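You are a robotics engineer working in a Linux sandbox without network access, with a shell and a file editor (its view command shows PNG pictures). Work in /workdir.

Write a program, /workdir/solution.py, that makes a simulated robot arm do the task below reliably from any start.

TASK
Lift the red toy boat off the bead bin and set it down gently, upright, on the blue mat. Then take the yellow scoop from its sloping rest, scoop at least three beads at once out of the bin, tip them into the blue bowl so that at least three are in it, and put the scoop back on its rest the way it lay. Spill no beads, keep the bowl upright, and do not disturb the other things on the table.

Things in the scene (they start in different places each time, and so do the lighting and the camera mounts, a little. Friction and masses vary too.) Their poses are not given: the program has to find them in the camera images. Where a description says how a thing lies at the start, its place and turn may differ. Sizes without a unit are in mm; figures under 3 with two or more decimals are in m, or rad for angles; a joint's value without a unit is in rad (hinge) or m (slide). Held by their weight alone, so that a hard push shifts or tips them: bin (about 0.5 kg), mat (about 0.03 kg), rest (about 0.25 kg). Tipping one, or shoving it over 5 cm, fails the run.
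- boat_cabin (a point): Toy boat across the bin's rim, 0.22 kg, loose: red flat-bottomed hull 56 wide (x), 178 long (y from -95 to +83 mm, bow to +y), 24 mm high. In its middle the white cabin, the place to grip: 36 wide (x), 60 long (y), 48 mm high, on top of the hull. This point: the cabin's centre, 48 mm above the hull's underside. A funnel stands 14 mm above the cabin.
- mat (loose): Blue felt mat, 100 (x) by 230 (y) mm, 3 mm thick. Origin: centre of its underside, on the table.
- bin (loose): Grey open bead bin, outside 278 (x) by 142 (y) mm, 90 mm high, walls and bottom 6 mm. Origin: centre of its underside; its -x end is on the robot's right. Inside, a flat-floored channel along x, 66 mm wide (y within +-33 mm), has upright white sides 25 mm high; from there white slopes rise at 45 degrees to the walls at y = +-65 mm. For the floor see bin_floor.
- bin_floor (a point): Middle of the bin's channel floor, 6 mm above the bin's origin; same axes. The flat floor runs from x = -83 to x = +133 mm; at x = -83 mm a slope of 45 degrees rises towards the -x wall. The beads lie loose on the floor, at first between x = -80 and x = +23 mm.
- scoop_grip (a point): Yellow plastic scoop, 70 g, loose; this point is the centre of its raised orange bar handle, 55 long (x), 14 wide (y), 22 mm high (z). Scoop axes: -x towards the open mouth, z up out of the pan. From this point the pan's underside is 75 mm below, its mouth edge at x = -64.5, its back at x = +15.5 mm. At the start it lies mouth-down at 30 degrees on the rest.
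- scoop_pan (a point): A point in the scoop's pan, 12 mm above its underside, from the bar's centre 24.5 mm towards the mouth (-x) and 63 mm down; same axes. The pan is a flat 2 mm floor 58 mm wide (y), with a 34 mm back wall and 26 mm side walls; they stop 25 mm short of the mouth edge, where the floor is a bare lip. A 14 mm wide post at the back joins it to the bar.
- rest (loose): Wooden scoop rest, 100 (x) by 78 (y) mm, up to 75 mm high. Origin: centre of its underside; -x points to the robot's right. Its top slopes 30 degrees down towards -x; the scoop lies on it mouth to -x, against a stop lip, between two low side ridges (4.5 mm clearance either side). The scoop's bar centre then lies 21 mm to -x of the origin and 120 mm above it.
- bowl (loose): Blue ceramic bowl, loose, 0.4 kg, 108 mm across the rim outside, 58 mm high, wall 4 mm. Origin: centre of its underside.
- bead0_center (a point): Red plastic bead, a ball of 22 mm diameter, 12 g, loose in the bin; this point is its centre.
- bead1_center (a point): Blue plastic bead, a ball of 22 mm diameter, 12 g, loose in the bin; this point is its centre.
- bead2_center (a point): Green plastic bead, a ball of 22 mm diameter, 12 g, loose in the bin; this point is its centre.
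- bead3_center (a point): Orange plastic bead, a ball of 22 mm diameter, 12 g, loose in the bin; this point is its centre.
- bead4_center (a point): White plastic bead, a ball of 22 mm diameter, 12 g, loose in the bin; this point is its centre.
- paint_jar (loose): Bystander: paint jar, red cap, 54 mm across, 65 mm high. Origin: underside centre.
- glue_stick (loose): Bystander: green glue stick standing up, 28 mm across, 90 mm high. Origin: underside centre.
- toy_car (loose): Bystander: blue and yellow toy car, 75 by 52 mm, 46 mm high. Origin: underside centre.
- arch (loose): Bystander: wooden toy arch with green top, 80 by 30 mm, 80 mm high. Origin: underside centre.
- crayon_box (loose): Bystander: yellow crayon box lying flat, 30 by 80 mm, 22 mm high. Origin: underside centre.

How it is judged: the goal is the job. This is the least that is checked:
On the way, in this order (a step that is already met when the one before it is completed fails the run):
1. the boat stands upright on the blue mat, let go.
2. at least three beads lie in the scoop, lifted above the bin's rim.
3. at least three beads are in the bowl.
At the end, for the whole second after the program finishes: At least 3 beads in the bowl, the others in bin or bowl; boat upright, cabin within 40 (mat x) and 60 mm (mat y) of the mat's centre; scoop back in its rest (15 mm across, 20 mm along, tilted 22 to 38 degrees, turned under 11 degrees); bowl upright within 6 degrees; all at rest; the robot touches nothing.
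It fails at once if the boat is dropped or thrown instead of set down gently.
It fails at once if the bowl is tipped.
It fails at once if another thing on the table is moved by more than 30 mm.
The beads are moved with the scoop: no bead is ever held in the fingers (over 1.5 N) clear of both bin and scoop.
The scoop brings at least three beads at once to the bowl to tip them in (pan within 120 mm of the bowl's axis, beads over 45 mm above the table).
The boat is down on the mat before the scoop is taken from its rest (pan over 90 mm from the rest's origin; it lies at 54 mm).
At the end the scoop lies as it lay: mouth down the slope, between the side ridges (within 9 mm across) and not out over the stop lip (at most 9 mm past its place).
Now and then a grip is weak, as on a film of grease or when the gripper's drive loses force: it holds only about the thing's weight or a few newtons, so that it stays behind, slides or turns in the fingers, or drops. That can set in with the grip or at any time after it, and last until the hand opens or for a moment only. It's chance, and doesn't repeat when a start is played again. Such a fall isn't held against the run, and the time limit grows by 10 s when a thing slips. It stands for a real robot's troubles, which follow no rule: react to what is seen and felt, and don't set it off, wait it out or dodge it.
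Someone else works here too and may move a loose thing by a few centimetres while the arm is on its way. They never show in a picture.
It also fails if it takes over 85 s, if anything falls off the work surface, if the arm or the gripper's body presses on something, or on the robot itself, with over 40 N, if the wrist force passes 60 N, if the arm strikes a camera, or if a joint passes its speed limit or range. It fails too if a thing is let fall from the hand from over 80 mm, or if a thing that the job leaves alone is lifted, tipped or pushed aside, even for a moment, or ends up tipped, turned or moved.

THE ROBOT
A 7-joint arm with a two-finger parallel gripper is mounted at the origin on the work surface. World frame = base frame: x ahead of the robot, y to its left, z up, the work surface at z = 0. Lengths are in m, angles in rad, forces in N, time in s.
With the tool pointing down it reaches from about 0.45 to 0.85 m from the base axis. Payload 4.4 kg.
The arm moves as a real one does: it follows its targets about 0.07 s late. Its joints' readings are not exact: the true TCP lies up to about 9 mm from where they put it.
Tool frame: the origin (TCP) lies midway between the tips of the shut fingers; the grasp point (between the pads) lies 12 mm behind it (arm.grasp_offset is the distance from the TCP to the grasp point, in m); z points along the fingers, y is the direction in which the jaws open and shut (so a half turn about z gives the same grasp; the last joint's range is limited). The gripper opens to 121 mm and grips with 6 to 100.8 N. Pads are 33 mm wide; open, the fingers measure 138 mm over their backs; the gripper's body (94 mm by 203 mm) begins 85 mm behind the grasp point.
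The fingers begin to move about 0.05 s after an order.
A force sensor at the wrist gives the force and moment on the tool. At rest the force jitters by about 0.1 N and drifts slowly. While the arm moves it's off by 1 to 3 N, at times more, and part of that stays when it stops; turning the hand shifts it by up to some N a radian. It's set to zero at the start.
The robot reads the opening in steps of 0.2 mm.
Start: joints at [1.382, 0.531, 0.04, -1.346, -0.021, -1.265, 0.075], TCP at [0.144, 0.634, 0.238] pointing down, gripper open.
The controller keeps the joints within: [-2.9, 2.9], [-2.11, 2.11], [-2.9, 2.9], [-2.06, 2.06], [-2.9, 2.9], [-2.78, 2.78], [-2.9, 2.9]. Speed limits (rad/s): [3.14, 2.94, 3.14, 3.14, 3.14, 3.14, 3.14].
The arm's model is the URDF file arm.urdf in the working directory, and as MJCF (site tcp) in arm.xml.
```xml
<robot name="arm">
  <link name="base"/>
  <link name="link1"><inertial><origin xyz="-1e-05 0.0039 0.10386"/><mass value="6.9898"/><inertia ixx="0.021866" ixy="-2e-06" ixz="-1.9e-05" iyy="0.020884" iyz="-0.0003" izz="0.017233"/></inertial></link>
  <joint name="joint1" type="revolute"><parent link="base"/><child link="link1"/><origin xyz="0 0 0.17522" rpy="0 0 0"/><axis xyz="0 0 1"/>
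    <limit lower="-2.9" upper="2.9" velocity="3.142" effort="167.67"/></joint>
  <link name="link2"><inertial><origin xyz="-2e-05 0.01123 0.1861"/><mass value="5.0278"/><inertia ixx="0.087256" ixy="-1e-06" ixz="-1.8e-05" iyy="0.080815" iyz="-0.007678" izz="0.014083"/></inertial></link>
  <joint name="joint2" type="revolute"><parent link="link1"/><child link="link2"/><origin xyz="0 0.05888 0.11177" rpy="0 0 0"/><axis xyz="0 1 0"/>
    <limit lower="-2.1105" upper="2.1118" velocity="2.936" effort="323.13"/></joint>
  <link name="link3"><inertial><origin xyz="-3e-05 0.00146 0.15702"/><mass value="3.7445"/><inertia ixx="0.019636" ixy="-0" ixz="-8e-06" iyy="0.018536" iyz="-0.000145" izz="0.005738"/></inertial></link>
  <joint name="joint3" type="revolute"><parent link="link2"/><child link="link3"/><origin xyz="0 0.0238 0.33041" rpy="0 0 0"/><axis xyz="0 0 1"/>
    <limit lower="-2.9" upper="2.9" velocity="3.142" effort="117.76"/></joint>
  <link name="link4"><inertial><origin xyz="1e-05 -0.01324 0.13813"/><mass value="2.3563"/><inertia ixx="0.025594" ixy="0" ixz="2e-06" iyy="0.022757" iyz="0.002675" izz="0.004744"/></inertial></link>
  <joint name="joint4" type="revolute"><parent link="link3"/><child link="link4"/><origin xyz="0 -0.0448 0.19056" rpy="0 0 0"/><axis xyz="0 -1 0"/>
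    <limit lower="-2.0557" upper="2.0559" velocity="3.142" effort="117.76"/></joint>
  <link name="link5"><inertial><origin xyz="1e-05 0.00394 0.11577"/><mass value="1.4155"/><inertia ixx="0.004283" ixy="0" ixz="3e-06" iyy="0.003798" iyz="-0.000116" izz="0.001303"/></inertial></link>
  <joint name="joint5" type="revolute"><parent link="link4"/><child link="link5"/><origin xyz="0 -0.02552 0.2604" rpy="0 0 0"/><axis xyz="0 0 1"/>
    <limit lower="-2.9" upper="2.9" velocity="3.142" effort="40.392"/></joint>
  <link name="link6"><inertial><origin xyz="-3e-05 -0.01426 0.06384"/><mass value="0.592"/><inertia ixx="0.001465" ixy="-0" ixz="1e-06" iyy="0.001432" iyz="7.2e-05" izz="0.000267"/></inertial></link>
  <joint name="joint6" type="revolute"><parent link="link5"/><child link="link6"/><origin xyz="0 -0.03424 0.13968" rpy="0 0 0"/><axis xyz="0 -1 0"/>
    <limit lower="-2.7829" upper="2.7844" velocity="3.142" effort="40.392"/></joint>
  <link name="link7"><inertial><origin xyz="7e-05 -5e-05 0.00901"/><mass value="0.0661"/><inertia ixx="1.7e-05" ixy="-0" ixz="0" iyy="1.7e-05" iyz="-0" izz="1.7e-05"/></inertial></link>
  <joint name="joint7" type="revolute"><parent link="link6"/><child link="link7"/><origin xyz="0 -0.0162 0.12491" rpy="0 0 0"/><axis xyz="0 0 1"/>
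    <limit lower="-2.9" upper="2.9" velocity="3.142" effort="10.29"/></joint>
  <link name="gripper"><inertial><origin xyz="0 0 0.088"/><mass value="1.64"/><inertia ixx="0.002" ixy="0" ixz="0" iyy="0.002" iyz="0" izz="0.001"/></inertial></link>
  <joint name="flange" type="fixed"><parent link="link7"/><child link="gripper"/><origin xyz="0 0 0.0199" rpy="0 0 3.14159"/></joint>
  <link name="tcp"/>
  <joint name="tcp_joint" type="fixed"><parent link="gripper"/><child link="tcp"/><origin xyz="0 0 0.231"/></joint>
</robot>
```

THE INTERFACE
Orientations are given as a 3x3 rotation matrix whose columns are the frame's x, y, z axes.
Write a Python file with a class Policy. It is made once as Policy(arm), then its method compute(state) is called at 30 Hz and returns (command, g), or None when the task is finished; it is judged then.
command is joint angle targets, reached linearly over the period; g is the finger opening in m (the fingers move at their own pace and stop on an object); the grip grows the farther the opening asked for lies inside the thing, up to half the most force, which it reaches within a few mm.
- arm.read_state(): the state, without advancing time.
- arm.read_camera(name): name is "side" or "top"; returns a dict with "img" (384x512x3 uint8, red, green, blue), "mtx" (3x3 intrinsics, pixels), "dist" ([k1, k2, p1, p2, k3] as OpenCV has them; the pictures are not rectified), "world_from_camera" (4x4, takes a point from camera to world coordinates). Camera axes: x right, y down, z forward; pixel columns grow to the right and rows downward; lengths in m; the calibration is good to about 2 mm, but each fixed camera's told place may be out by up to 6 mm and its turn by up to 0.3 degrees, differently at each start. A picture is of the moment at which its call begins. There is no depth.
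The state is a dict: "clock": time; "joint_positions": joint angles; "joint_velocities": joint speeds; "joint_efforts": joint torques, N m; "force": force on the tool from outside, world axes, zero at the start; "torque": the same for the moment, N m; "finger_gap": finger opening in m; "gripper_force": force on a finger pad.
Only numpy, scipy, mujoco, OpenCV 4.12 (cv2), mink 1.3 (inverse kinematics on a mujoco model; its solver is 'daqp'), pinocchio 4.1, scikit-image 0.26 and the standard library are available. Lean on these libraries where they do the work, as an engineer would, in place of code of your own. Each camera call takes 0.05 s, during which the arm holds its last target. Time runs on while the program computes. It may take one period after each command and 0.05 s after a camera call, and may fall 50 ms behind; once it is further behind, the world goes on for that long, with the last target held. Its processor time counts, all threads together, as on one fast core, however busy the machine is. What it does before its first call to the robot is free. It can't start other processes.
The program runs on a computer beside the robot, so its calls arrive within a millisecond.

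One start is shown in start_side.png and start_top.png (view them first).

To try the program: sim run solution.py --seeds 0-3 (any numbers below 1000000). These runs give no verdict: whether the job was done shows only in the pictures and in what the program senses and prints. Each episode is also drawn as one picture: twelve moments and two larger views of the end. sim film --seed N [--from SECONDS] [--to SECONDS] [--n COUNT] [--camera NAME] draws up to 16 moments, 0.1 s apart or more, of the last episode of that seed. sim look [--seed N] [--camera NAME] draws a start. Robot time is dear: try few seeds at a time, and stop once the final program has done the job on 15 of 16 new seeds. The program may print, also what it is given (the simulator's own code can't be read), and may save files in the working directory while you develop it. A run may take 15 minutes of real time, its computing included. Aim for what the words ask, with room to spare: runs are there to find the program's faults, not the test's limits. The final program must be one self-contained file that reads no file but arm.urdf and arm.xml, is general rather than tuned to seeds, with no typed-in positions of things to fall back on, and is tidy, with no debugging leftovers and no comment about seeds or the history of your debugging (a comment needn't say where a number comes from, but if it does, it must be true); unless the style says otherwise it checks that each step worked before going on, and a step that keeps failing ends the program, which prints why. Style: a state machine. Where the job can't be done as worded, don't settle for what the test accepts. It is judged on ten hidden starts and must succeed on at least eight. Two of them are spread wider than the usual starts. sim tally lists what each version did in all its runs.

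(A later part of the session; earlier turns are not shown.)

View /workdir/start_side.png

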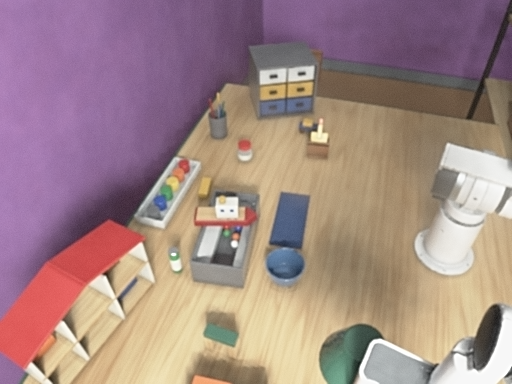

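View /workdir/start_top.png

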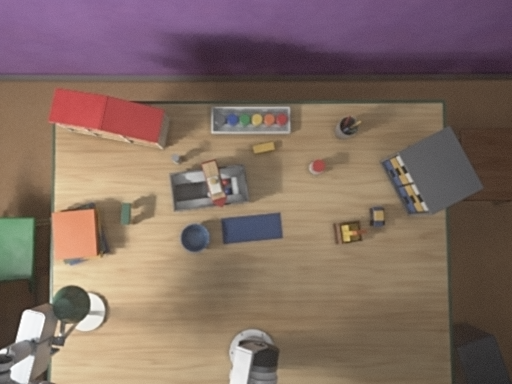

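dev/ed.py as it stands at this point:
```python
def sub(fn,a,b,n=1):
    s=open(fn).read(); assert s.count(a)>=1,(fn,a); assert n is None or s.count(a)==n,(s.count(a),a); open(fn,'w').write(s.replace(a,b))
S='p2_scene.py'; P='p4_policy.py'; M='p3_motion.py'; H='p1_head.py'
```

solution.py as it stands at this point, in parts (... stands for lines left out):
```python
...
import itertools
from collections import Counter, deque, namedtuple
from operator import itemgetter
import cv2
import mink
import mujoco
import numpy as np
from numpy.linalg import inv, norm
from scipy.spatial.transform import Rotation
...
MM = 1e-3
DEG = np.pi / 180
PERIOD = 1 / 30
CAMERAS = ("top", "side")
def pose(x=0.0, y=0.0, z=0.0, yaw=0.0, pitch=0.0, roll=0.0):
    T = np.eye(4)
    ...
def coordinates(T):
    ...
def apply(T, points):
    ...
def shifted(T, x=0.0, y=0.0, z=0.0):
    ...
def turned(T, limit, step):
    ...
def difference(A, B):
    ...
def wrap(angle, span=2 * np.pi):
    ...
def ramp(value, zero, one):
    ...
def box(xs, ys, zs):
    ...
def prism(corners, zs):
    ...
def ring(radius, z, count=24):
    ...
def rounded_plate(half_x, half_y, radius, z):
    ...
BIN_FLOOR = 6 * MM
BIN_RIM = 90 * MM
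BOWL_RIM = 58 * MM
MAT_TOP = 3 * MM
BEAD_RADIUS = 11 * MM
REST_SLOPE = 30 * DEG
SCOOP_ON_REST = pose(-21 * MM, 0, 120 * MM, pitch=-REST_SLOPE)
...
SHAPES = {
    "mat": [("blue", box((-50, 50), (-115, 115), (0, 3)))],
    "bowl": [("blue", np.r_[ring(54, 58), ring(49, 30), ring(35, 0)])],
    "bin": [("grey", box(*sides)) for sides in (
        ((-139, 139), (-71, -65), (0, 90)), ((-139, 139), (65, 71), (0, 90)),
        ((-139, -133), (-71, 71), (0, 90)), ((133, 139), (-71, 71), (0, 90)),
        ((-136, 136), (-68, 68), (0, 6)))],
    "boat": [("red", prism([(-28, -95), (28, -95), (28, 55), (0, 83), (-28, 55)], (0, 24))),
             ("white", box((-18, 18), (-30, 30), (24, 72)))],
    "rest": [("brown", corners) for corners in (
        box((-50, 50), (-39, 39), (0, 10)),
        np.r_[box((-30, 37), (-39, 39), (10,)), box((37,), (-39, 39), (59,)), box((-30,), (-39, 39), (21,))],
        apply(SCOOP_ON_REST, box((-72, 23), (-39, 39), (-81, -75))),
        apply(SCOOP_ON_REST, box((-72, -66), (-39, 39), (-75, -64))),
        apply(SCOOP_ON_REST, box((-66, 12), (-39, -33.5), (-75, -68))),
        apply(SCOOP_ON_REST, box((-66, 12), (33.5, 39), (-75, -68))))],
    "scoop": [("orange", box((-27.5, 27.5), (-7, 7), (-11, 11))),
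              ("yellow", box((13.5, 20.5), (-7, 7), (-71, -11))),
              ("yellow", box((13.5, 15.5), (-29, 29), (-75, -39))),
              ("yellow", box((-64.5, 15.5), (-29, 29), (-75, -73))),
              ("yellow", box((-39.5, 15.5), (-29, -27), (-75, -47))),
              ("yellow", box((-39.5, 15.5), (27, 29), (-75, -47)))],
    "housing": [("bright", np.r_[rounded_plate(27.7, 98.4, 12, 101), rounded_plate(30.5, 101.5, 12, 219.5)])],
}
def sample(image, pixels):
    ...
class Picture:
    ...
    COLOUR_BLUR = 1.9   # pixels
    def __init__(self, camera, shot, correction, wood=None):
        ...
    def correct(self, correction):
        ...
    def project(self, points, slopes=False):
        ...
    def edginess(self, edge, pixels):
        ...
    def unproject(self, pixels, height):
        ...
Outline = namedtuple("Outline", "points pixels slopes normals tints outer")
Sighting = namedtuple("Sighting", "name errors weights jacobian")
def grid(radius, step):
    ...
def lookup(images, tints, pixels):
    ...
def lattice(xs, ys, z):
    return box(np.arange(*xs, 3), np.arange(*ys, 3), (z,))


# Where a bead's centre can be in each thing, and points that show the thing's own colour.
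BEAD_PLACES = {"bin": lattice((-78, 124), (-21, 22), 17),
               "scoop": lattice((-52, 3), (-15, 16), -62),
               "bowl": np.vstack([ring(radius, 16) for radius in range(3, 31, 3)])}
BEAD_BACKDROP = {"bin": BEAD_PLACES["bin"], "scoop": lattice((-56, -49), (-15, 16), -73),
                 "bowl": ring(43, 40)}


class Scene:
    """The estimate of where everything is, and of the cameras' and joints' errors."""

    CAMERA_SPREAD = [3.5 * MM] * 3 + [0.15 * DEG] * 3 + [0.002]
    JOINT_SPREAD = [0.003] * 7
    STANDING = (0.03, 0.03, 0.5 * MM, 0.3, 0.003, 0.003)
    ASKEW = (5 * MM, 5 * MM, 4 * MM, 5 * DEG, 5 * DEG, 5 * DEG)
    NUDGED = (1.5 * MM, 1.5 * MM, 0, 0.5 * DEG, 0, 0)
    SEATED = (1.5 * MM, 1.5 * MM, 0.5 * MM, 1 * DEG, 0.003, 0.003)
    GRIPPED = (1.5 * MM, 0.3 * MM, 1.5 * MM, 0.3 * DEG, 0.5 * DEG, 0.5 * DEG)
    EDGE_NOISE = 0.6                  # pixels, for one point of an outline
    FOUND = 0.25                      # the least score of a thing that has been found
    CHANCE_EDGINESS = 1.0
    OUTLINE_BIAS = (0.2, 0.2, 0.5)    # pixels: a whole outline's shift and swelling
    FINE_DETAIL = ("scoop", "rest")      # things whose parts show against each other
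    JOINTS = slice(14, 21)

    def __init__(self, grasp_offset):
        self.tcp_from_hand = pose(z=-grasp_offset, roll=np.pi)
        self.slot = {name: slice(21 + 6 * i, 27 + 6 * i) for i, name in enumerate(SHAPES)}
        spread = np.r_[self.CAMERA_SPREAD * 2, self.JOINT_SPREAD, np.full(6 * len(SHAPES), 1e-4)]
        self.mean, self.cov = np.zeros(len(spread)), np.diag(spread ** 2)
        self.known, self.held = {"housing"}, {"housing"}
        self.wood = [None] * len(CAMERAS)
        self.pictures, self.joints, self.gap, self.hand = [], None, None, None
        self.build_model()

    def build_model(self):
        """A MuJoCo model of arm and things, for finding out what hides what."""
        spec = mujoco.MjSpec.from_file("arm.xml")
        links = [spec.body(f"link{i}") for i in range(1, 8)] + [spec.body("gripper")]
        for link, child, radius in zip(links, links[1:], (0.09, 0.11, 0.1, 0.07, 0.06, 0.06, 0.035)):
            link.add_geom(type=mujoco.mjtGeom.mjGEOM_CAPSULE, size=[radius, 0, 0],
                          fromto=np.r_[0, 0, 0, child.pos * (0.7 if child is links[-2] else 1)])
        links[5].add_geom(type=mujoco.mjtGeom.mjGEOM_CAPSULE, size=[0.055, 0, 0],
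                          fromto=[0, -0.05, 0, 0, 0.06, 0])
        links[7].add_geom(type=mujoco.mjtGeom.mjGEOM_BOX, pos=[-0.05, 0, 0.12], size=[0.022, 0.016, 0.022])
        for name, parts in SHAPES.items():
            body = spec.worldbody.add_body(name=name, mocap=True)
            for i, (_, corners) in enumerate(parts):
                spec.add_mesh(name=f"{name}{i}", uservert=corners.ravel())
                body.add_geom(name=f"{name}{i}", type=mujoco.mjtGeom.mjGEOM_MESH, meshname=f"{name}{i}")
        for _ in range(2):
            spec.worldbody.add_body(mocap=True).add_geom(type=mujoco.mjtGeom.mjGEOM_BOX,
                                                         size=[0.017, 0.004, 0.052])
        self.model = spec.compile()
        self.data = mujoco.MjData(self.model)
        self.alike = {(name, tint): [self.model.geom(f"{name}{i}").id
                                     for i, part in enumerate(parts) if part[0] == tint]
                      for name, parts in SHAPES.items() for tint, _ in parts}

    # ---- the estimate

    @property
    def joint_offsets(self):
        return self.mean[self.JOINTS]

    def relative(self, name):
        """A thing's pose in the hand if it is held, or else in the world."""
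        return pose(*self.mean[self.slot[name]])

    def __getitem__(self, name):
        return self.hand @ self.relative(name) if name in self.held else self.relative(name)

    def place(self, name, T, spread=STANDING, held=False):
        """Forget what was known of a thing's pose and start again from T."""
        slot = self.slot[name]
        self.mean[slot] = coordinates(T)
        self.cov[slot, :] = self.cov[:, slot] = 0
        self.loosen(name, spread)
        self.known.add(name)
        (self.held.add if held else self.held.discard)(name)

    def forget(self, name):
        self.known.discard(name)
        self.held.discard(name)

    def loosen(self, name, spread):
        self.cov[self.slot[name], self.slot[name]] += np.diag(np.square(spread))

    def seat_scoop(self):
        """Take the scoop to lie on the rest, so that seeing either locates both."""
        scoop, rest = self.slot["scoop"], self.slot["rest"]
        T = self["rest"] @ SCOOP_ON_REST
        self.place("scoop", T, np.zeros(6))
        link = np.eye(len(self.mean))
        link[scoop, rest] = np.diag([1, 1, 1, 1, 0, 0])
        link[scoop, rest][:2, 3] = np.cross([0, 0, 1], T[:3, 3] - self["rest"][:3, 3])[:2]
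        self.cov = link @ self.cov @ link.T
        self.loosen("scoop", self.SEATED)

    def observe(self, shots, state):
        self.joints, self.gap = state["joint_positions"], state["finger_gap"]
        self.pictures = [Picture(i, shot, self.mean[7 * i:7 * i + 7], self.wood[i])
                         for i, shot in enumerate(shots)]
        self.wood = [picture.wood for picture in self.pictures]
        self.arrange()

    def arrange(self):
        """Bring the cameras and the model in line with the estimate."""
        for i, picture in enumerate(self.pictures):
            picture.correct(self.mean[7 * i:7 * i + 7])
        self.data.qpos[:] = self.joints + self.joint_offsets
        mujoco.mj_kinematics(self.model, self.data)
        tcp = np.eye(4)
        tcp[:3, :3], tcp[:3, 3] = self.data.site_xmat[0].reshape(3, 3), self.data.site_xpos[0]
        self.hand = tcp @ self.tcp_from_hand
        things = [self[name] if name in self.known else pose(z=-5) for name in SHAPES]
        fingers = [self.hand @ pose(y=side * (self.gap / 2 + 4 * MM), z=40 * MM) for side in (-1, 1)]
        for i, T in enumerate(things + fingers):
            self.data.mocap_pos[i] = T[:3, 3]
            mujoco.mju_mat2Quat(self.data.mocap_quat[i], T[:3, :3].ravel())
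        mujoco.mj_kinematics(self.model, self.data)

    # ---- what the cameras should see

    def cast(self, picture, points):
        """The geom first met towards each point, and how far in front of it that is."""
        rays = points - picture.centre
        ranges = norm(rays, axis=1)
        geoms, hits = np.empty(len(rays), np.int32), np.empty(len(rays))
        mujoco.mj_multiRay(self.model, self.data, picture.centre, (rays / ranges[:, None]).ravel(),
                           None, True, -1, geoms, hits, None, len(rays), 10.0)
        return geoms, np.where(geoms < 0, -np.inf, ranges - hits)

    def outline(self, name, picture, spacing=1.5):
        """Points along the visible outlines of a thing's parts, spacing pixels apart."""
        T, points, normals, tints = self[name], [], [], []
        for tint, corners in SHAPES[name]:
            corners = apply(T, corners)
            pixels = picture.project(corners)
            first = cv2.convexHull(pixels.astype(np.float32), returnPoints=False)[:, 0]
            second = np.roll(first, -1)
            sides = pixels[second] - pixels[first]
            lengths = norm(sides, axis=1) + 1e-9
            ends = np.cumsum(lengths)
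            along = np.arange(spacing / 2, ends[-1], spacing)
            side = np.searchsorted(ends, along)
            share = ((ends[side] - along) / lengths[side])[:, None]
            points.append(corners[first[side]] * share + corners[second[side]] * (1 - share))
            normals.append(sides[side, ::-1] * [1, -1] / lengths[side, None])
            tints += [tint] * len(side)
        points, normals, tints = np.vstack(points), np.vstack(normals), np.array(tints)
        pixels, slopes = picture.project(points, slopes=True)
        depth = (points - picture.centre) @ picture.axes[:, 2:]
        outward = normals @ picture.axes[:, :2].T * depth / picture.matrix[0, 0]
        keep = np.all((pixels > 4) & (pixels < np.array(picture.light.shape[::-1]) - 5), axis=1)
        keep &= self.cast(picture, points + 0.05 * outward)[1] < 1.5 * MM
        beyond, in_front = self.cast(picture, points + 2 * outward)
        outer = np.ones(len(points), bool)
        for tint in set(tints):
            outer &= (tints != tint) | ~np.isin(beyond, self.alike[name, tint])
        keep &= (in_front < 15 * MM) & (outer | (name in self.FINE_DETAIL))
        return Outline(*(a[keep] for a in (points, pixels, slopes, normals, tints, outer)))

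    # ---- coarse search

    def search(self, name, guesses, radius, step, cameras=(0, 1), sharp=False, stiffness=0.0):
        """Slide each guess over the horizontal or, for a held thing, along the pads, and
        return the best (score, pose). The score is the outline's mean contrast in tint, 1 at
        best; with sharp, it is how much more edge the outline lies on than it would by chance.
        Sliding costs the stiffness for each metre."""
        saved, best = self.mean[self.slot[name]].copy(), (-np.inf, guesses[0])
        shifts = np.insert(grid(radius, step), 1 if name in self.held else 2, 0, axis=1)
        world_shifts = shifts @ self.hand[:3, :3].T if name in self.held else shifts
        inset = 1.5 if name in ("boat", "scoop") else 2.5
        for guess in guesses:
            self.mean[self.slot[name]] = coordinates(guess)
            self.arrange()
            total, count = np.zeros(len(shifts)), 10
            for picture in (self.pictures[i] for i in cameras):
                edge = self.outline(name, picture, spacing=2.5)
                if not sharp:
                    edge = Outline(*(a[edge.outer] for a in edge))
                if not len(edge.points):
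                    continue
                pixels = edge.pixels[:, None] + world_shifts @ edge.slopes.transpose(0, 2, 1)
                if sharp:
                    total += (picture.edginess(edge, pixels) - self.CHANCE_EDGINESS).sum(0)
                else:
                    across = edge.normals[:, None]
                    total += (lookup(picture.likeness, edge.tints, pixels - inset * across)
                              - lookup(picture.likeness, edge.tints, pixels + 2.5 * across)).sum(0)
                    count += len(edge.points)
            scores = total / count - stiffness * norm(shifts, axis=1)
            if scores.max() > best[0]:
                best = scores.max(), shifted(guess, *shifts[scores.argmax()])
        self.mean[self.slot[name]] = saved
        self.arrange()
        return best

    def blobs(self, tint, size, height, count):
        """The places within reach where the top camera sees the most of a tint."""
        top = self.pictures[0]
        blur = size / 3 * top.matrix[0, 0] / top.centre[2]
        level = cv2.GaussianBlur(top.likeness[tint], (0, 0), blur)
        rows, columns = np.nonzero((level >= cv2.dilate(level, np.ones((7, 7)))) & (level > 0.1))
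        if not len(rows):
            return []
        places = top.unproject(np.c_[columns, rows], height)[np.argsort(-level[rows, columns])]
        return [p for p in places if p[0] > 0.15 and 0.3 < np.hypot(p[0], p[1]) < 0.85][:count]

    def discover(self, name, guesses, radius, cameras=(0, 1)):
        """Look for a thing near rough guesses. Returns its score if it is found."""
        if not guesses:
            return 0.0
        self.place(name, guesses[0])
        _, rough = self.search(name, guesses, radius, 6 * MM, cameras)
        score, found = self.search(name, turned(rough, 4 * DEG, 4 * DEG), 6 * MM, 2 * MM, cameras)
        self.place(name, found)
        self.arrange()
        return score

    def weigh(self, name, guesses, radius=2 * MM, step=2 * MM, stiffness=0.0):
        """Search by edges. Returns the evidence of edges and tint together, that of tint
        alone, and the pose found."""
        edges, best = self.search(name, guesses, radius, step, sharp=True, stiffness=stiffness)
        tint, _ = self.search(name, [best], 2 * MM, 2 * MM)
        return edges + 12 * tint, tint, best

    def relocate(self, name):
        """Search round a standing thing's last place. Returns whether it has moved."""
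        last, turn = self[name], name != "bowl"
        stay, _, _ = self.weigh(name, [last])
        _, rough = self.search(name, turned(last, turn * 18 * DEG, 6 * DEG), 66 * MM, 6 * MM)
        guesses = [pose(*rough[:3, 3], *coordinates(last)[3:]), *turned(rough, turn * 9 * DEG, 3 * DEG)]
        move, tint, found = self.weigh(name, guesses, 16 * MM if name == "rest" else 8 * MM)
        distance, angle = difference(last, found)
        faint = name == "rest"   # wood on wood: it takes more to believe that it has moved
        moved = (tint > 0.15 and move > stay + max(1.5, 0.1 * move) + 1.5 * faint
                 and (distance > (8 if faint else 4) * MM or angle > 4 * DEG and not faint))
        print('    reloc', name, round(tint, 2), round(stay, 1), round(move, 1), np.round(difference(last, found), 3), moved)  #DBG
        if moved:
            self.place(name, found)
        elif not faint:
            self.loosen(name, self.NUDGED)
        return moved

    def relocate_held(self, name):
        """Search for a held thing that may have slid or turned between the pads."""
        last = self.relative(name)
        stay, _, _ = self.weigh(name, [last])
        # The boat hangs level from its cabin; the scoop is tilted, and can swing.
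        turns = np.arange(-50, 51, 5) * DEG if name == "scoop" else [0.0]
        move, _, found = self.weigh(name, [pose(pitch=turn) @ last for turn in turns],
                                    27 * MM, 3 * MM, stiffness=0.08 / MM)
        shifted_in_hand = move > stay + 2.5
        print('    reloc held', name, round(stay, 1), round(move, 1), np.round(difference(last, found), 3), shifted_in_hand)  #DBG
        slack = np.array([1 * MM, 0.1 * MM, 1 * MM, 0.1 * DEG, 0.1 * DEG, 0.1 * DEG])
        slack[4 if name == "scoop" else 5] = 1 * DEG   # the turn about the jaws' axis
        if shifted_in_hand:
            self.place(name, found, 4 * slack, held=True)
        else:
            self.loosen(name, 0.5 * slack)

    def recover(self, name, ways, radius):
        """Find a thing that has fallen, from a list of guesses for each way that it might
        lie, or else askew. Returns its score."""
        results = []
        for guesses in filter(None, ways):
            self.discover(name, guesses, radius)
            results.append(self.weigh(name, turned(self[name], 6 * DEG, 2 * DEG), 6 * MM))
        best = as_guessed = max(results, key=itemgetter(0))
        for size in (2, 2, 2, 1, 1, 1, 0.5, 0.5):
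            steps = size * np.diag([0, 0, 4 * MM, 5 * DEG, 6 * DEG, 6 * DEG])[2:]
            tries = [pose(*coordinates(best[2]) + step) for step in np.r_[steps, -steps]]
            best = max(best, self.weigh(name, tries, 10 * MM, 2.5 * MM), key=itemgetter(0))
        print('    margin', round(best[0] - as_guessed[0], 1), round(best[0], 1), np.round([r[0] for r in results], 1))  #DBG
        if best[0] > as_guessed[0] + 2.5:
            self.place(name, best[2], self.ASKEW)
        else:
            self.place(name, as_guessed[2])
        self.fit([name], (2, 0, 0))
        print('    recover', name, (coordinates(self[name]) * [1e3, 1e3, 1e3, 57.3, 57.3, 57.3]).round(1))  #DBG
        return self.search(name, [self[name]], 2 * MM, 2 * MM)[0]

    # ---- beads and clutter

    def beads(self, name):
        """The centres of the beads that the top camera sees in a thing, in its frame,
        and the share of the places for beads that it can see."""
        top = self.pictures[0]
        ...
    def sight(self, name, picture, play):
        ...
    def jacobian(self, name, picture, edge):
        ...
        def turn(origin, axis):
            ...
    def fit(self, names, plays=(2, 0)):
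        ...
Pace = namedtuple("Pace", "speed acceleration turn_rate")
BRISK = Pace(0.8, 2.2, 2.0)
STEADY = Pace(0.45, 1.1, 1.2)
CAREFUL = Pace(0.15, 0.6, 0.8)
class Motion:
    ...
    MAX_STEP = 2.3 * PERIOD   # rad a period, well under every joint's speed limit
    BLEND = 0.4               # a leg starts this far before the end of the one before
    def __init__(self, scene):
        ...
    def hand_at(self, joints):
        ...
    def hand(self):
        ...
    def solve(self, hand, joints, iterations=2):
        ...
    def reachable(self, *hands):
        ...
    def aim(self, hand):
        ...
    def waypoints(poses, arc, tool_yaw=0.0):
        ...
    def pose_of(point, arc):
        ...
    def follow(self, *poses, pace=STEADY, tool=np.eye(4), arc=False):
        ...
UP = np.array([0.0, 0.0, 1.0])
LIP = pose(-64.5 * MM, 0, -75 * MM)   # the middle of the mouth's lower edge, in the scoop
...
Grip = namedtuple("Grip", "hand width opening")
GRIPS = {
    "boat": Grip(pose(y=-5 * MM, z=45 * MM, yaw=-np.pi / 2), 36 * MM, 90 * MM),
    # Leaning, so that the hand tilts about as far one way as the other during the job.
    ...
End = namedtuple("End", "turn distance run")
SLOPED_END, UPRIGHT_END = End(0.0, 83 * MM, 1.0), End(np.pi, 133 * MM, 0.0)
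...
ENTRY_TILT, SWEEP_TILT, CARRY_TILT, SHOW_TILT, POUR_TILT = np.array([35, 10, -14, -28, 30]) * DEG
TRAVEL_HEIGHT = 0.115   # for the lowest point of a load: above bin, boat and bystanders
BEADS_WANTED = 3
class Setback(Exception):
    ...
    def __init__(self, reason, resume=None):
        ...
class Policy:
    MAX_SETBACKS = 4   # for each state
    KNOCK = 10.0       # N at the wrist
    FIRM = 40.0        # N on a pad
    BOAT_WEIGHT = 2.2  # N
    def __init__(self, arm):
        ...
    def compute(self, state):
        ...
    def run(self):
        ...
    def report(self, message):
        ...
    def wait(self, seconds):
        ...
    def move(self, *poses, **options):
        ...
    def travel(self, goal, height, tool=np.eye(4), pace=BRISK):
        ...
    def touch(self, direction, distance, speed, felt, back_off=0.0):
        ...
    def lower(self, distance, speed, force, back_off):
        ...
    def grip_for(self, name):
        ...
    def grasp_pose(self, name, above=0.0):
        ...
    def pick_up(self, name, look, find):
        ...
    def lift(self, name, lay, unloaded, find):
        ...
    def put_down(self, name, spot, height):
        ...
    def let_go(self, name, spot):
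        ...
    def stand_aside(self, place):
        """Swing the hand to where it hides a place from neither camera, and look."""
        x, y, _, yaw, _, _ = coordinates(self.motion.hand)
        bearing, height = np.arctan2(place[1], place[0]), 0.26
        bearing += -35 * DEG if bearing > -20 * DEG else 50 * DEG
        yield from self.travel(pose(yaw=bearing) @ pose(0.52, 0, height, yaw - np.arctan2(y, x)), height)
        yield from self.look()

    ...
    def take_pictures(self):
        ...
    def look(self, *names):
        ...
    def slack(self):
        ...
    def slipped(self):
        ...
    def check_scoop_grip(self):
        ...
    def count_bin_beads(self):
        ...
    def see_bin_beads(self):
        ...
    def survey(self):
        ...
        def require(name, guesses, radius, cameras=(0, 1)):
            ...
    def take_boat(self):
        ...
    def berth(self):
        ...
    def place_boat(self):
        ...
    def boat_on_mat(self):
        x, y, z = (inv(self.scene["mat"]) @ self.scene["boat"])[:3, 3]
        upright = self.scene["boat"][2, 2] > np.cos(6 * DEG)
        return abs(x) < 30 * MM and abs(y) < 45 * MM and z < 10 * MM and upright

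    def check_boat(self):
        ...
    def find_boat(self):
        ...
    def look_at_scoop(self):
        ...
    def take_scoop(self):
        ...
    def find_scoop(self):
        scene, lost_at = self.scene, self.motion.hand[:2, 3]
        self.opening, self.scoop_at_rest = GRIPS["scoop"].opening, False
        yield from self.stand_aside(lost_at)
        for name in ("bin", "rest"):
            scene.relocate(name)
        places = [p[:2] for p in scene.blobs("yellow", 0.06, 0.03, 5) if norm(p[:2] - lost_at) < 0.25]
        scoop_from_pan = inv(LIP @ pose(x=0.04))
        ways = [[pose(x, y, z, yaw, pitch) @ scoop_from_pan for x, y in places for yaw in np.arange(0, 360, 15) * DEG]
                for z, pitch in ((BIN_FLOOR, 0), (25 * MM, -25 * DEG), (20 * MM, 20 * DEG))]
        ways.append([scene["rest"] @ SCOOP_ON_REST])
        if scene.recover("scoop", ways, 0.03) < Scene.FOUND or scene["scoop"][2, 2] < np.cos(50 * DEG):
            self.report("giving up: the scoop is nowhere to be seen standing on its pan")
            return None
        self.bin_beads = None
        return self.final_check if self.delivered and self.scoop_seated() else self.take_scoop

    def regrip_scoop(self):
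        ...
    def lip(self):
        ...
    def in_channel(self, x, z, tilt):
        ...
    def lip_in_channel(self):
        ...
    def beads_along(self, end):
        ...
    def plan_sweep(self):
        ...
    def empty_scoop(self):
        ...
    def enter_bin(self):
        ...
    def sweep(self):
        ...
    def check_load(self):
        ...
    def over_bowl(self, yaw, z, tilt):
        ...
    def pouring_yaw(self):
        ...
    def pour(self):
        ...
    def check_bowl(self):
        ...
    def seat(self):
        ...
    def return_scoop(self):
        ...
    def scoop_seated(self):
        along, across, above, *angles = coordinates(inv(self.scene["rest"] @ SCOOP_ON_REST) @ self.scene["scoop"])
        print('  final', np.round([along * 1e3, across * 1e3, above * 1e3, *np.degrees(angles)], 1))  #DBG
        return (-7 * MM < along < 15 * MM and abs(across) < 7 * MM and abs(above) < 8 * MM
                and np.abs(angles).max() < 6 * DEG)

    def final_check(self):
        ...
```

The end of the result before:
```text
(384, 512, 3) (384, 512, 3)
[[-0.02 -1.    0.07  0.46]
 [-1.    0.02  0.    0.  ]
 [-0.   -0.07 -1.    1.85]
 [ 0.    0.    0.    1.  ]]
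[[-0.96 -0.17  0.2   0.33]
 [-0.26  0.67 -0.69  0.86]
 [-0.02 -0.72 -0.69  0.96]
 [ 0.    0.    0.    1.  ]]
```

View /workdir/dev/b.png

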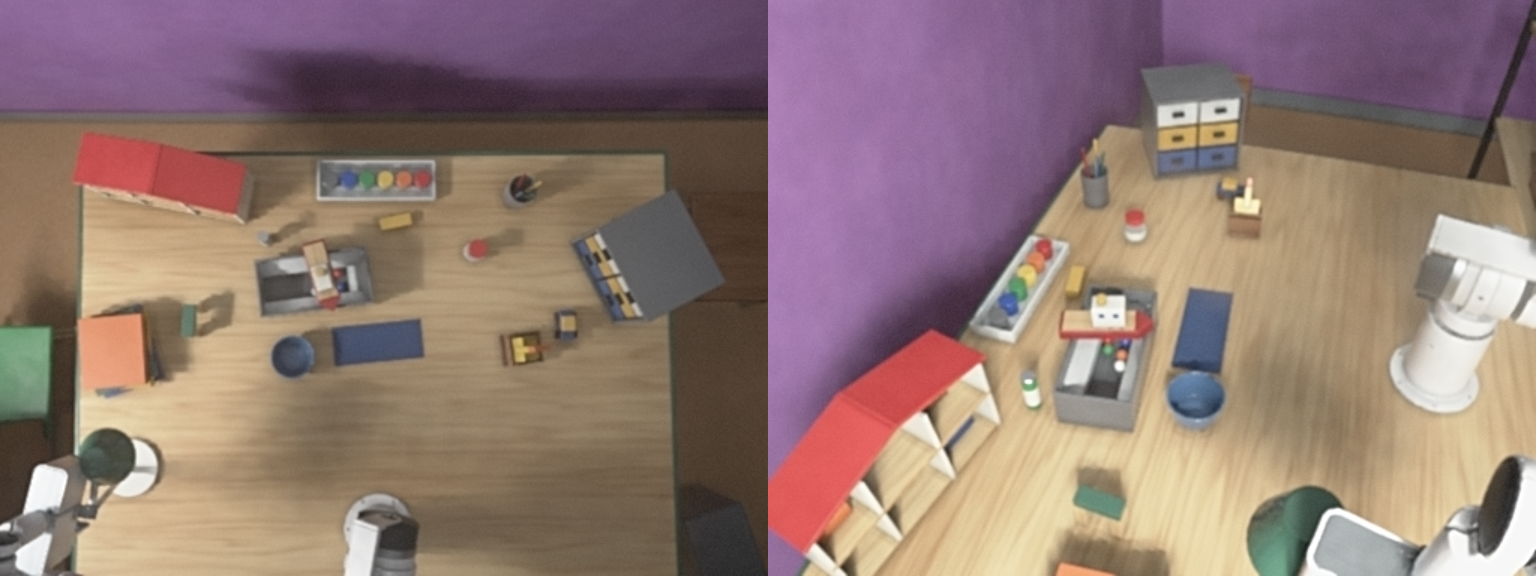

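```bash
cd /workdir/dev; python - <<'E'
from ed import *
sub(P,'''        """Swing the hand to where it hides a place from neither camera, and look."""
        x, y, _, yaw, _, _ = coordinates(self.motion.hand)
        bearing, height = np.arctan2(place[1], place[0]), 0.26
        bearing += -35 * DEG if bearing > -20 * DEG else 50 * DEG
''','''        """Swing the hand to the right of a place, out of both cameras' way, and look."""
        x, y, _, yaw, _, _ = coordinates(self.motion.hand)
        bearing, height = np.arctan2(place[1], place[0]) - 35 * DEG, 0.26
''')
sub(P,'and z < 10 * MM and upright','and z < 14 * MM and upright')
sub(S,'    # ---- beads and clutter','    # ---- beads')
sub(S,'''    FINE_DETAIL = ("scoop", "rest")      # things''','''    FINE_DETAIL = ("scoop", "rest")   # things''')
sub(S,'''    CAMERA_SPREAD = [''','''    # The estimate: seven errors for each camera, seven joint offsets, and six coordinates
    # for each thing. Spreads are standard deviations.
    CAMERA_SPREAD = [''')
sub(S,'''    CHANCE_EDGINESS = 1.0
''','''    CHANCE_EDGINESS = 1.0             # of an outline that lies on no real edge
''')
sub(P,'''        along, across, above, *angles = coordinates(inv(self.scene["rest"] @ SCOOP_ON_REST) @ self.scene["scoop"])
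''','''        lay = self.scene["rest"] @ SCOOP_ON_REST
        along, across, above, *angles = coordinates(inv(lay) @ self.scene["scoop"])
''')
sub(P,'''        ways = [[pose(x, y, z, yaw, pitch) @ scoop_from_pan for x, y in places for yaw in np.arange(0, 360, 15) * DEG]
''','''        ways = [[pose(x, y, z, yaw, pitch) @ scoop_from_pan
                 for x, y in places for yaw in np.arange(0, 360, 15) * DEG]
''')
E
cat > final.sh <<'E'
cd /workdir/dev; cat p1_head.py p2_scene.py p3_motion.py p4_policy.py | grep -v '#DBG' > ../solution.py
E
sh final.sh; cd ..; python -m pyflakes solution.py 2>&1 | head; awk 'length>115{print FILENAME":"FNR": "length}' solution.py; grep -n 'print(' solution.py; wc -l solution.py; sed -n '/^# -* the job/,$p' solution.py | head -420
```

```text
solution.py:1028: 118
solution.py:1180: 116
799:        print(f"{self.state['clock']:.1f} s, {message}")
1297 solution.py
# ----------------------------------------------------------------- the job

UP = np.array([0.0, 0.0, 1.0])
LIP = pose(-64.5 * MM, 0, -75 * MM)   # the middle of the mouth's lower edge, in the scoop

# hand: the hand's pose in the thing's frame, about above its centre of mass.
# width: what the fingers close on.
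Grip = namedtuple("Grip", "hand width opening")
GRIPS = {
    "boat": Grip(pose(y=-5 * MM, z=45 * MM, yaw=-np.pi / 2), 36 * MM, 90 * MM),
    # Leaning, so that the hand tilts about as far one way as the other during the job.
    "scoop": Grip(pose(x=-13 * MM, z=-2 * MM, pitch=15 * DEG), 14 * MM, 56 * MM),
}

# The two ends of the bin's channel that beads can be scooped against: the turn that
# points the mouth at it, its distance from the middle, and its run for each unit of rise.
End = namedtuple("End", "turn distance run")
SLOPED_END, UPRIGHT_END = End(0.0, 83 * MM, 1.0), End(np.pi, 133 * MM, 0.0)

# Tilts of the scoop; positive is mouth down.
ENTRY_TILT, SWEEP_TILT, CARRY_TILT, SHOW_TILT, POUR_TILT = np.array([35, 10, -14, -28, 30]) * DEG
TRAVEL_HEIGHT = 0.115   # for the lowest point of a load: above bin, boat and bystanders
BEADS_WANTED = 3


class Setback(Exception):
    """A step did not work. The job goes on with the given state, or else repeats the step."""

    def __init__(self, reason, resume=None):
        super().__init__(reason)
        self.resume = resume


class Policy:
    MAX_SETBACKS = 4   # for each state
    KNOCK = 10.0       # N at the wrist
    FIRM = 40.0        # N on a pad
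    BOAT_WEIGHT = 2.2  # N

    def __init__(self, arm):
        self.arm = arm
        self.scene = Scene(arm.grasp_offset)
        self.motion = Motion(self.scene)
        self.state, self.forces = None, deque(maxlen=4)
        self.opening = GRIPS["boat"].opening
        self.holding = None       # the name of the thing in the fingers
        self.gripped_as = None    # its pose in the hand when it was gripped
        self.matched = {}         # for each thing last looked at, how well its outline fitted
        self.scoop_at_rest = True
        self.loaded = False       # whether there may be beads in the scoop
        self.poured = False       # whether there may be beads in the bowl
        self.delivered = False    # whether the beads are done with
        self.bin_beads = None     # bead centres in the bin's frame, if they are known
        self.end = SLOPED_END     # the end of the channel that the scoop faces
        self.overview = None      # a top picture with the bowl's surroundings in view
        self.steps = self.run()

    def compute(self, state):
        self.state = state
        self.forces.append(state["force"])
        if self.motion.command is None:
            self.motion.command = np.array(state["joint_positions"])
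        try:
            if self.holding and state["finger_gap"] < GRIPS[self.holding].width / 2:
                lost, self.holding = self.holding, None
                self.scene.forget(lost)
                self.steps.throw(Setback(f"the {lost} slipped out of the fingers",
                                         self.find_boat if lost == "boat" else self.find_scoop))
            else:
                next(self.steps)
        except StopIteration:
            return None
        return self.motion.command, self.opening

    def run(self):
        state, setbacks = self.survey, Counter()
        while state:
            try:
                state = yield from state()
            except Setback as setback:
                setbacks[state] += 1
                self.report(f"{state.__name__}: {setback}")
                if setbacks[state] > self.MAX_SETBACKS:
                    self.report(f"giving up: {state.__name__} keeps failing")
                    return
                state = setback.resume or state

    def report(self, message):
        print(f"{self.state['clock']:.1f} s, {message}")

    # ---- moving and gripping

    def wait(self, seconds):
        for _ in range(round(seconds / PERIOD)):
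            yield

    def move(self, *poses, **options):
        """Follow a path; on a knock, go back a little along it and give the step up."""
        limit, trail = norm(self.state["force"]) + self.KNOCK, deque([self.motion.hand], maxlen=8)
        for _ in self.motion.follow(*poses, **options):
            yield
            if norm(self.state["force"]) > limit:
                yield from self.motion.aim(trail[max(-3, -len(trail))])
                yield from self.motion.follow(trail[0], shifted(trail[0], z=0.04), pace=CAREFUL)
                raise Setback("knocked against something")
            trail.append(self.motion.hand)

    def travel(self, goal, height, tool=np.eye(4), pace=BRISK):
        """Go up, across and down to the goal, keeping the tool at the height on the way."""
        here = self.motion.hand @ tool
        poses = [goal]
        if norm(goal[:2, 3] - here[:2, 3]) > 0.015 or difference(here, goal)[1] > 10 * DEG:
            poses = [shifted(T, z=height - T[2, 3]) for T in (here, goal) if T[2, 3] < height - 5 * MM] + poses
        yield from self.move(*poses, tool=tool, pace=pace, arc=True)

    def touch(self, direction, distance, speed, felt, back_off=0.0):
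        """Creep along until felt(change of force) is true. Returns whether it came true."""
        yield from self.wait(0.23)
        start, unloaded = self.motion.hand, np.mean(self.forces, axis=0)
        for gone in np.arange(0, distance, speed * PERIOD):
            yield from self.motion.aim(shifted(start, *direction * gone))
            change = self.state["force"] - unloaded
            if felt(change):
                yield from self.motion.aim(shifted(start, *direction * (gone - back_off)))
                return True
        return False

    def lower(self, distance, speed, force, back_off):
        return (yield from self.touch(-UP, distance, speed,
                                      lambda change: change[2] > force or norm(change) > 3 * force, back_off))

    def grip_for(self, name):
        """The hand's pose in a thing's frame; half a turn on if the last joint needs that."""
        x, y, _, yaw, _, _ = coordinates(self.scene[name] @ GRIPS[name].hand)
        too_far = abs(wrap(yaw - np.arctan2(y, x))) > 158 * DEG
        return GRIPS[name].hand @ pose(yaw=np.pi * too_far)

    def grasp_pose(self, name, above=0.0):
        return self.scene[name] @ self.grip_for(name) @ pose(z=above)

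    def pick_up(self, name, look, find):
        """Go to a thing, grip it and lift it a little. find is the state that looks for it afresh."""
        self.opening = GRIPS[name].opening
        if difference(self.motion.hand, self.grasp_pose(name, 0.065))[0] > 0.02:
            yield from self.travel(self.grasp_pose(name, 0.065), 0.2)
        yield from look()
        yield from self.move(self.grasp_pose(name, 0.055), self.grasp_pose(name))
        if (yield from look()):
            yield from self.move(self.motion.hand @ pose(z=0.065))
            raise Setback(f"the {name} has been moved", find)
        if difference(self.motion.hand, self.grasp_pose(name))[0] > 1.5 * MM:
            yield from self.move(self.grasp_pose(name), pace=CAREFUL)
        lay, grip = self.scene[name], self.grip_for(name)
        x, _, z = (inv(self.motion.hand) @ lay @ grip)[:3, 3]
        unloaded, self.opening = self.state["force"], 0.0
        for _ in self.wait(1.0):
            yield
            if not self.slack():
                break
        yield from self.wait(0.15)
        if abs(self.state["finger_gap"] - GRIPS[name].width) > 4 * MM:
            yield from self.let_go(name, lay)
            raise Setback(f"the fingers did not close on the {name}", find)
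        # The jaws centre and square the thing; along the pads it stays as it was seen.
        self.holding, self.gripped_as = name, pose(x, 0, z) @ inv(grip)
        self.scene.place(name, self.gripped_as, Scene.GRIPPED, held=True)
        yield from self.lift(name, lay, unloaded, find)

    def lift(self, name, lay, unloaded, find):
        """Lift the gripped thing from where it lay; put it back unless it comes along firmly."""
        start = self.motion.hand
        for _ in self.move(shifted(start, z=0.025), pace=CAREFUL):
            yield
            if self.slack():
                break
        risen = self.motion.hand[2, 3] - start[2, 3]
        if risen < 8 * MM:
            yield from self.move(start, pace=CAREFUL)
            yield from self.let_go(name, lay)
            raise Setback(f"the grip on the {name} went slack")
        yield from self.look()
        weight = unloaded[2] - self.state["force"][2]
        if self.slipped() or name == "boat" and weight < self.BOAT_WEIGHT / 2:
            if name == "scoop" and difference(self.scene[name], lay)[0] > risen / 2:
                # A scoop that has swung reaches further forward: keep it behind the rest's stop lip.
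                yield from self.move(shifted(self.motion.hand, *10 * MM * lay[:3, 0]), pace=CAREFUL)
            yield from self.lower(risen + 1 * MM, 15 * MM, 1.5, back_off=1 * MM)
            yield from self.let_go(name, lay)
            raise Setback(f"the {name} slipped as it was lifted", find)

    def put_down(self, name, spot, height):
        """Lower the held thing by touch from a height above a spot, and let go. It may touch
        early, having slid down the fingers, and a weak grip may not let the touch be felt."""
        yield from self.move(shifted(spot, z=height), tool=self.scene.relative(name), pace=CAREFUL)
        yield from self.lower(height - 7 * MM, 25 * MM, 2.5, back_off=3 * MM)
        to_go = (self.motion.hand @ self.gripped_as)[2, 3] - spot[2, 3]
        touched = yield from self.lower(max(to_go, 7 * MM) + 10 * MM, 6 * MM, 1.1, back_off=0.5 * MM)
        if not touched and not self.slipped():
            yield from self.move(shifted(self.motion.hand, z=0.06))
            raise Setback(f"the {name} touched nothing where it should have come down")
        yield from self.let_go(name, spot)

    def let_go(self, name, spot):
        """Open the fingers round a thing that stands on a spot, and draw them off it."""
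        self.scene.place(name, spot)
        self.holding, self.opening = None, GRIPS[name].width + 30 * MM
        for _ in self.wait(1.0):
            yield
            if self.state["finger_gap"] > self.opening - 8 * MM:
                break
        yield from self.move(self.motion.hand @ pose(z=0.065), pace=BRISK)

    def stand_aside(self, place):
        """Swing the hand to the right of a place, out of both cameras' way, and look."""
        x, y, _, yaw, _, _ = coordinates(self.motion.hand)
        bearing, height = np.arctan2(place[1], place[0]) - 35 * DEG, 0.26
        yield from self.travel(pose(yaw=bearing) @ pose(0.52, 0, height, yaw - np.arctan2(y, x)), height)
        yield from self.look()

    # ---- looking

    def take_pictures(self):
        self.scene.observe([self.arm.read_camera(name) for name in CAMERAS], self.arm.read_state())

    def look(self, *names):
        """Hold still, refine the calibration on the hand, and find the named things and
        the held one again. Returns whether any of the named ones has been moved."""
        scene = self.scene
        yield from self.wait(0.13)
        self.take_pictures()
        scene.fit(["housing"], (6, 0))
        moved = [name for name in names if scene.relocate(name)]
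        if self.holding:
            scene.relocate_held(self.holding)
            names += (self.holding,)
        self.matched = scene.fit(names)
        yield
        return bool(moved)

    def slack(self):
        return self.state["gripper_force"] < self.FIRM

    def slipped(self):
        """Whether the held thing has shifted in the fingers, or the grip has gone slack."""
        distance, angle = difference(inv(self.gripped_as), inv(self.scene.relative(self.holding)))
        return distance > 9 * MM or angle > 8 * DEG or self.slack()

    def check_scoop_grip(self):
        if self.slipped():
            raise Setback("the scoop has slipped in the fingers", self.regrip_scoop)

    def count_bin_beads(self):
        """Note where the beads lie in the bin, if the top camera can see all of its floor."""
        beads, in_view = self.scene.beads("bin")
        if in_view > 0.97:
            self.bin_beads = beads

    def see_bin_beads(self):
        if self.bin_beads is None:
            yield from self.stand_aside(self.scene["bin"][:2, 3])
            self.count_bin_beads()

    # ---- states: the boat

    def survey(self):
        scene, top = self.scene, (0,)
        yield
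        self.take_pictures()

        def require(name, guesses, radius, cameras=(0, 1)):
            if scene.discover(name, guesses, radius, cameras) < Scene.FOUND:
                raise Setback(f"cannot find the {name}")

        require("mat", [T for x, y, _ in scene.blobs("blue", 0.1, MAT_TOP, 3)
                        for T in turned(pose(x, y), 40 * DEG, 8 * DEG)], 0.04, top)
        require("bowl", [pose(x, y) for x, y, _ in scene.blobs("blue", 0.06, BOWL_RIM, 6)
                         if np.any(np.abs(apply(inv(scene["mat"]), (x, y, 0))[:2]) > (0.07, 0.135))], 0.03, top)
        require("bin", [T for x, y, _ in scene.blobs("grey", 0.2, BIN_RIM, 3)
                        for T in turned(pose(x, y, yaw=np.pi / 2), 40 * DEG, 8 * DEG)], 0.06, top)
        scene.fit(["mat", "bowl", "bin"], (7, 2, 0))
        require("boat", [T for x in (-0.05, 0.05)
                         for T in turned(scene["bin"] @ pose(x, 0, BIN_RIM), 32 * DEG, 8 * DEG)], 0.05)
        require("scoop", [T for x, y, _ in scene.blobs("yellow", 0.06, 0.06, 4)
                          for T in turned(pose(x, y, yaw=np.pi / 2) @ SCOOP_ON_REST, 40 * DEG, 10 * DEG)], 0.03)
        scene.place("rest", scene["scoop"] @ inv(SCOOP_ON_REST))
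        scene.seat_scoop()
        scene.fit(["boat", "scoop", "rest"], (2, 0, 0))
        self.overview = scene.pictures[0]
        yield
        # Draw the hand in and up before swinging round, clear of what stands near its start.
        hand = self.motion.hand
        yield from self.move(shifted(hand, *-0.28 * hand[:2, 3], 0.08), self.grasp_pose("boat", 0.08),
                             pace=BRISK, arc=True)
        return self.take_boat

    def take_boat(self):
        yield from self.pick_up("boat", lambda: self.look("boat"), self.find_boat)
        return self.place_boat

    def berth(self):
        """The boat's pose on the mat: as near its middle as the arm can reach."""
        hand_from_boat = inv(self.scene.relative("boat"))
        for aside in np.array([0, 7, -7, 14, -14, 21, -21]) * MM:
            for turn in (0, np.pi):
                spot = self.scene["mat"] @ pose(aside, 0, MAT_TOP, turn) @ pose(y=6 * MM)
                hand = spot @ hand_from_boat
                if hand[1, 0] > 0 and self.motion.reachable(shifted(hand, z=0.1), shifted(hand, z=-5 * MM)):
                    return spot
        raise Setback("the mat is out of reach")

    def place_boat(self):
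        scene, spot = self.scene, self.berth()
        way = np.linspace((self.motion.hand @ scene.relative("boat"))[:2, 3], spot[:2, 3], 10)
        near_scoop = norm(way - scene["scoop"][:2, 3], axis=1).min() < 0.15
        height = 0.165 if near_scoop else 0.13   # clear of the bin even if the boat slides down the fingers
        yield from self.travel(shifted(spot, z=0.1), height, scene.relative("boat"), Pace(0.5, 1.5, 1.8))
        yield from self.look("mat")
        yield from self.move(shifted(self.berth(), z=0.1), shifted(self.berth(), z=0.03), tool=scene.relative("boat"))
        yield from self.look("mat")
        yield from self.put_down("boat", self.berth(), 0.03)
        return self.check_boat

    def boat_on_mat(self):
        x, y, z = (inv(self.scene["mat"]) @ self.scene["boat"])[:3, 3]
        upright = self.scene["boat"][2, 2] > np.cos(6 * DEG)
        return abs(x) < 30 * MM and abs(y) < 45 * MM and z < 14 * MM and upright

    def check_boat(self):
        self.opening = GRIPS["scoop"].opening
        yield from self.travel(self.grasp_pose("scoop", 0.065), 0.2)
        yield from self.look("boat", "mat", "bin")
        if self.matched["boat"] < 0.5:
            raise Setback("the boat is not where it was set down", self.find_boat)
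        if not self.boat_on_mat():
            raise Setback("the boat is not on the mat", self.take_boat)
        self.count_bin_beads()
        self.overview = self.scene.pictures[0]
        return self.take_scoop

    def find_boat(self):
        scene, (x, y) = self.scene, self.motion.hand[:2, 3]
        self.opening = GRIPS["boat"].opening
        scene.forget("boat")
        yield from self.stand_aside((x, y))
        for name in ("bin", "mat"):
            scene.relocate(name)
        ways = [[pose(x, y, z, yaw) for yaw in np.arange(0, 360, 12) * DEG] for z in (MAT_TOP / 2, BIN_RIM)]
        if scene.recover("boat", ways, 0.16) < Scene.FOUND or scene["boat"][2, 2] < np.cos(40 * DEG):
            self.report("giving up: the boat is nowhere to be seen standing upright")
            return None
        return self.take_scoop if self.boat_on_mat() else self.take_boat

    # ---- states: the scoop

    def look_at_scoop(self):
        scene = self.scene
        moved = yield from self.look("scoop")
        if self.scoop_at_rest:
            if moved:
                scene.place("rest", scene["scoop"] @ inv(SCOOP_ON_REST))
            scene.seat_scoop()
            scene.fit(["scoop", "rest"])
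        return moved

    def take_scoop(self):
        yield from self.pick_up("scoop", self.look_at_scoop, self.find_scoop)
        self.scoop_at_rest = False
        if self.delivered:
            return self.return_scoop
        return self.empty_scoop if self.loaded else self.enter_bin

    def find_scoop(self):
        scene, lost_at = self.scene, self.motion.hand[:2, 3]
        self.opening, self.scoop_at_rest = GRIPS["scoop"].opening, False
        yield from self.stand_aside(lost_at)
        for name in ("bin", "rest"):
            scene.relocate(name)
        places = [p[:2] for p in scene.blobs("yellow", 0.06, 0.03, 5) if norm(p[:2] - lost_at) < 0.25]
        scoop_from_pan = inv(LIP @ pose(x=0.04))
        ways = [[pose(x, y, z, yaw, pitch) @ scoop_from_pan
                 for x, y in places for yaw in np.arange(0, 360, 15) * DEG]
                for z, pitch in ((BIN_FLOOR, 0), (25 * MM, -25 * DEG), (20 * MM, 20 * DEG))]
        ways.append([scene["rest"] @ SCOOP_ON_REST])
        if scene.recover("scoop", ways, 0.03) < Scene.FOUND or scene["scoop"][2, 2] < np.cos(50 * DEG):
            self.report("giving up: the scoop is nowhere to be seen standing on its pan")
            return None
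        self.bin_beads = None
        return self.final_check if self.delivered and self.scoop_seated() else self.take_scoop

    def regrip_scoop(self):
        """Stand the scoop on the floor of the bin, where no bead can get away, and let go."""
        places = np.arange(-self.end.distance + 10 * MM, 125 * MM - self.end.distance, 4 * MM)
        beads = self.beads_along(self.end)
        x = max(places, key=lambda x: np.min(np.abs(beads - x - 42 * MM), initial=1))
        lip = apply(inv(self.scene["bin"]) @ self.motion.hand, self.lip[:3, 3])
        if abs(lip[0]) > 0.135 or abs(lip[1]) > 0.01:
            yield from self.travel(self.in_channel(x, 0.13, CARRY_TILT), TRAVEL_HEIGHT + 0.02, self.lip, STEADY)
            yield from self.look("bin")
        yield from self.move(self.in_channel(x, 0.055, CARRY_TILT), tool=self.lip)
        yield from self.look("bin")
        yield from self.move(self.in_channel(x, 0.03, 5 * DEG), tool=self.lip, pace=CAREFUL)
        yield from self.lower(45 * MM, 20 * MM, 2.0, back_off=1.5 * MM)
        yield from self.let_go("scoop", self.in_channel(x, 0, 0) @ inv(LIP))
        self.bin_beads = None
        return self.find_scoop

    # ---- states: the beads

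    @property
    def lip(self):
        """The scoop's lip in the hand."""
        return self.scene.relative("scoop") @ LIP

    def in_channel(self, x, z, tilt):
        """A pose for the lip: x behind the bin's middle, seen from the end faced, z above its floor."""
        return self.scene["bin"] @ pose(yaw=self.end.turn) @ pose(x, 0, BIN_FLOOR + z, pitch=-tilt)

    def lip_in_channel(self):
        x, _, z = (inv(self.in_channel(0, 0, 0)) @ self.motion.hand @ self.lip)[:3, 3]
        return x, z
```

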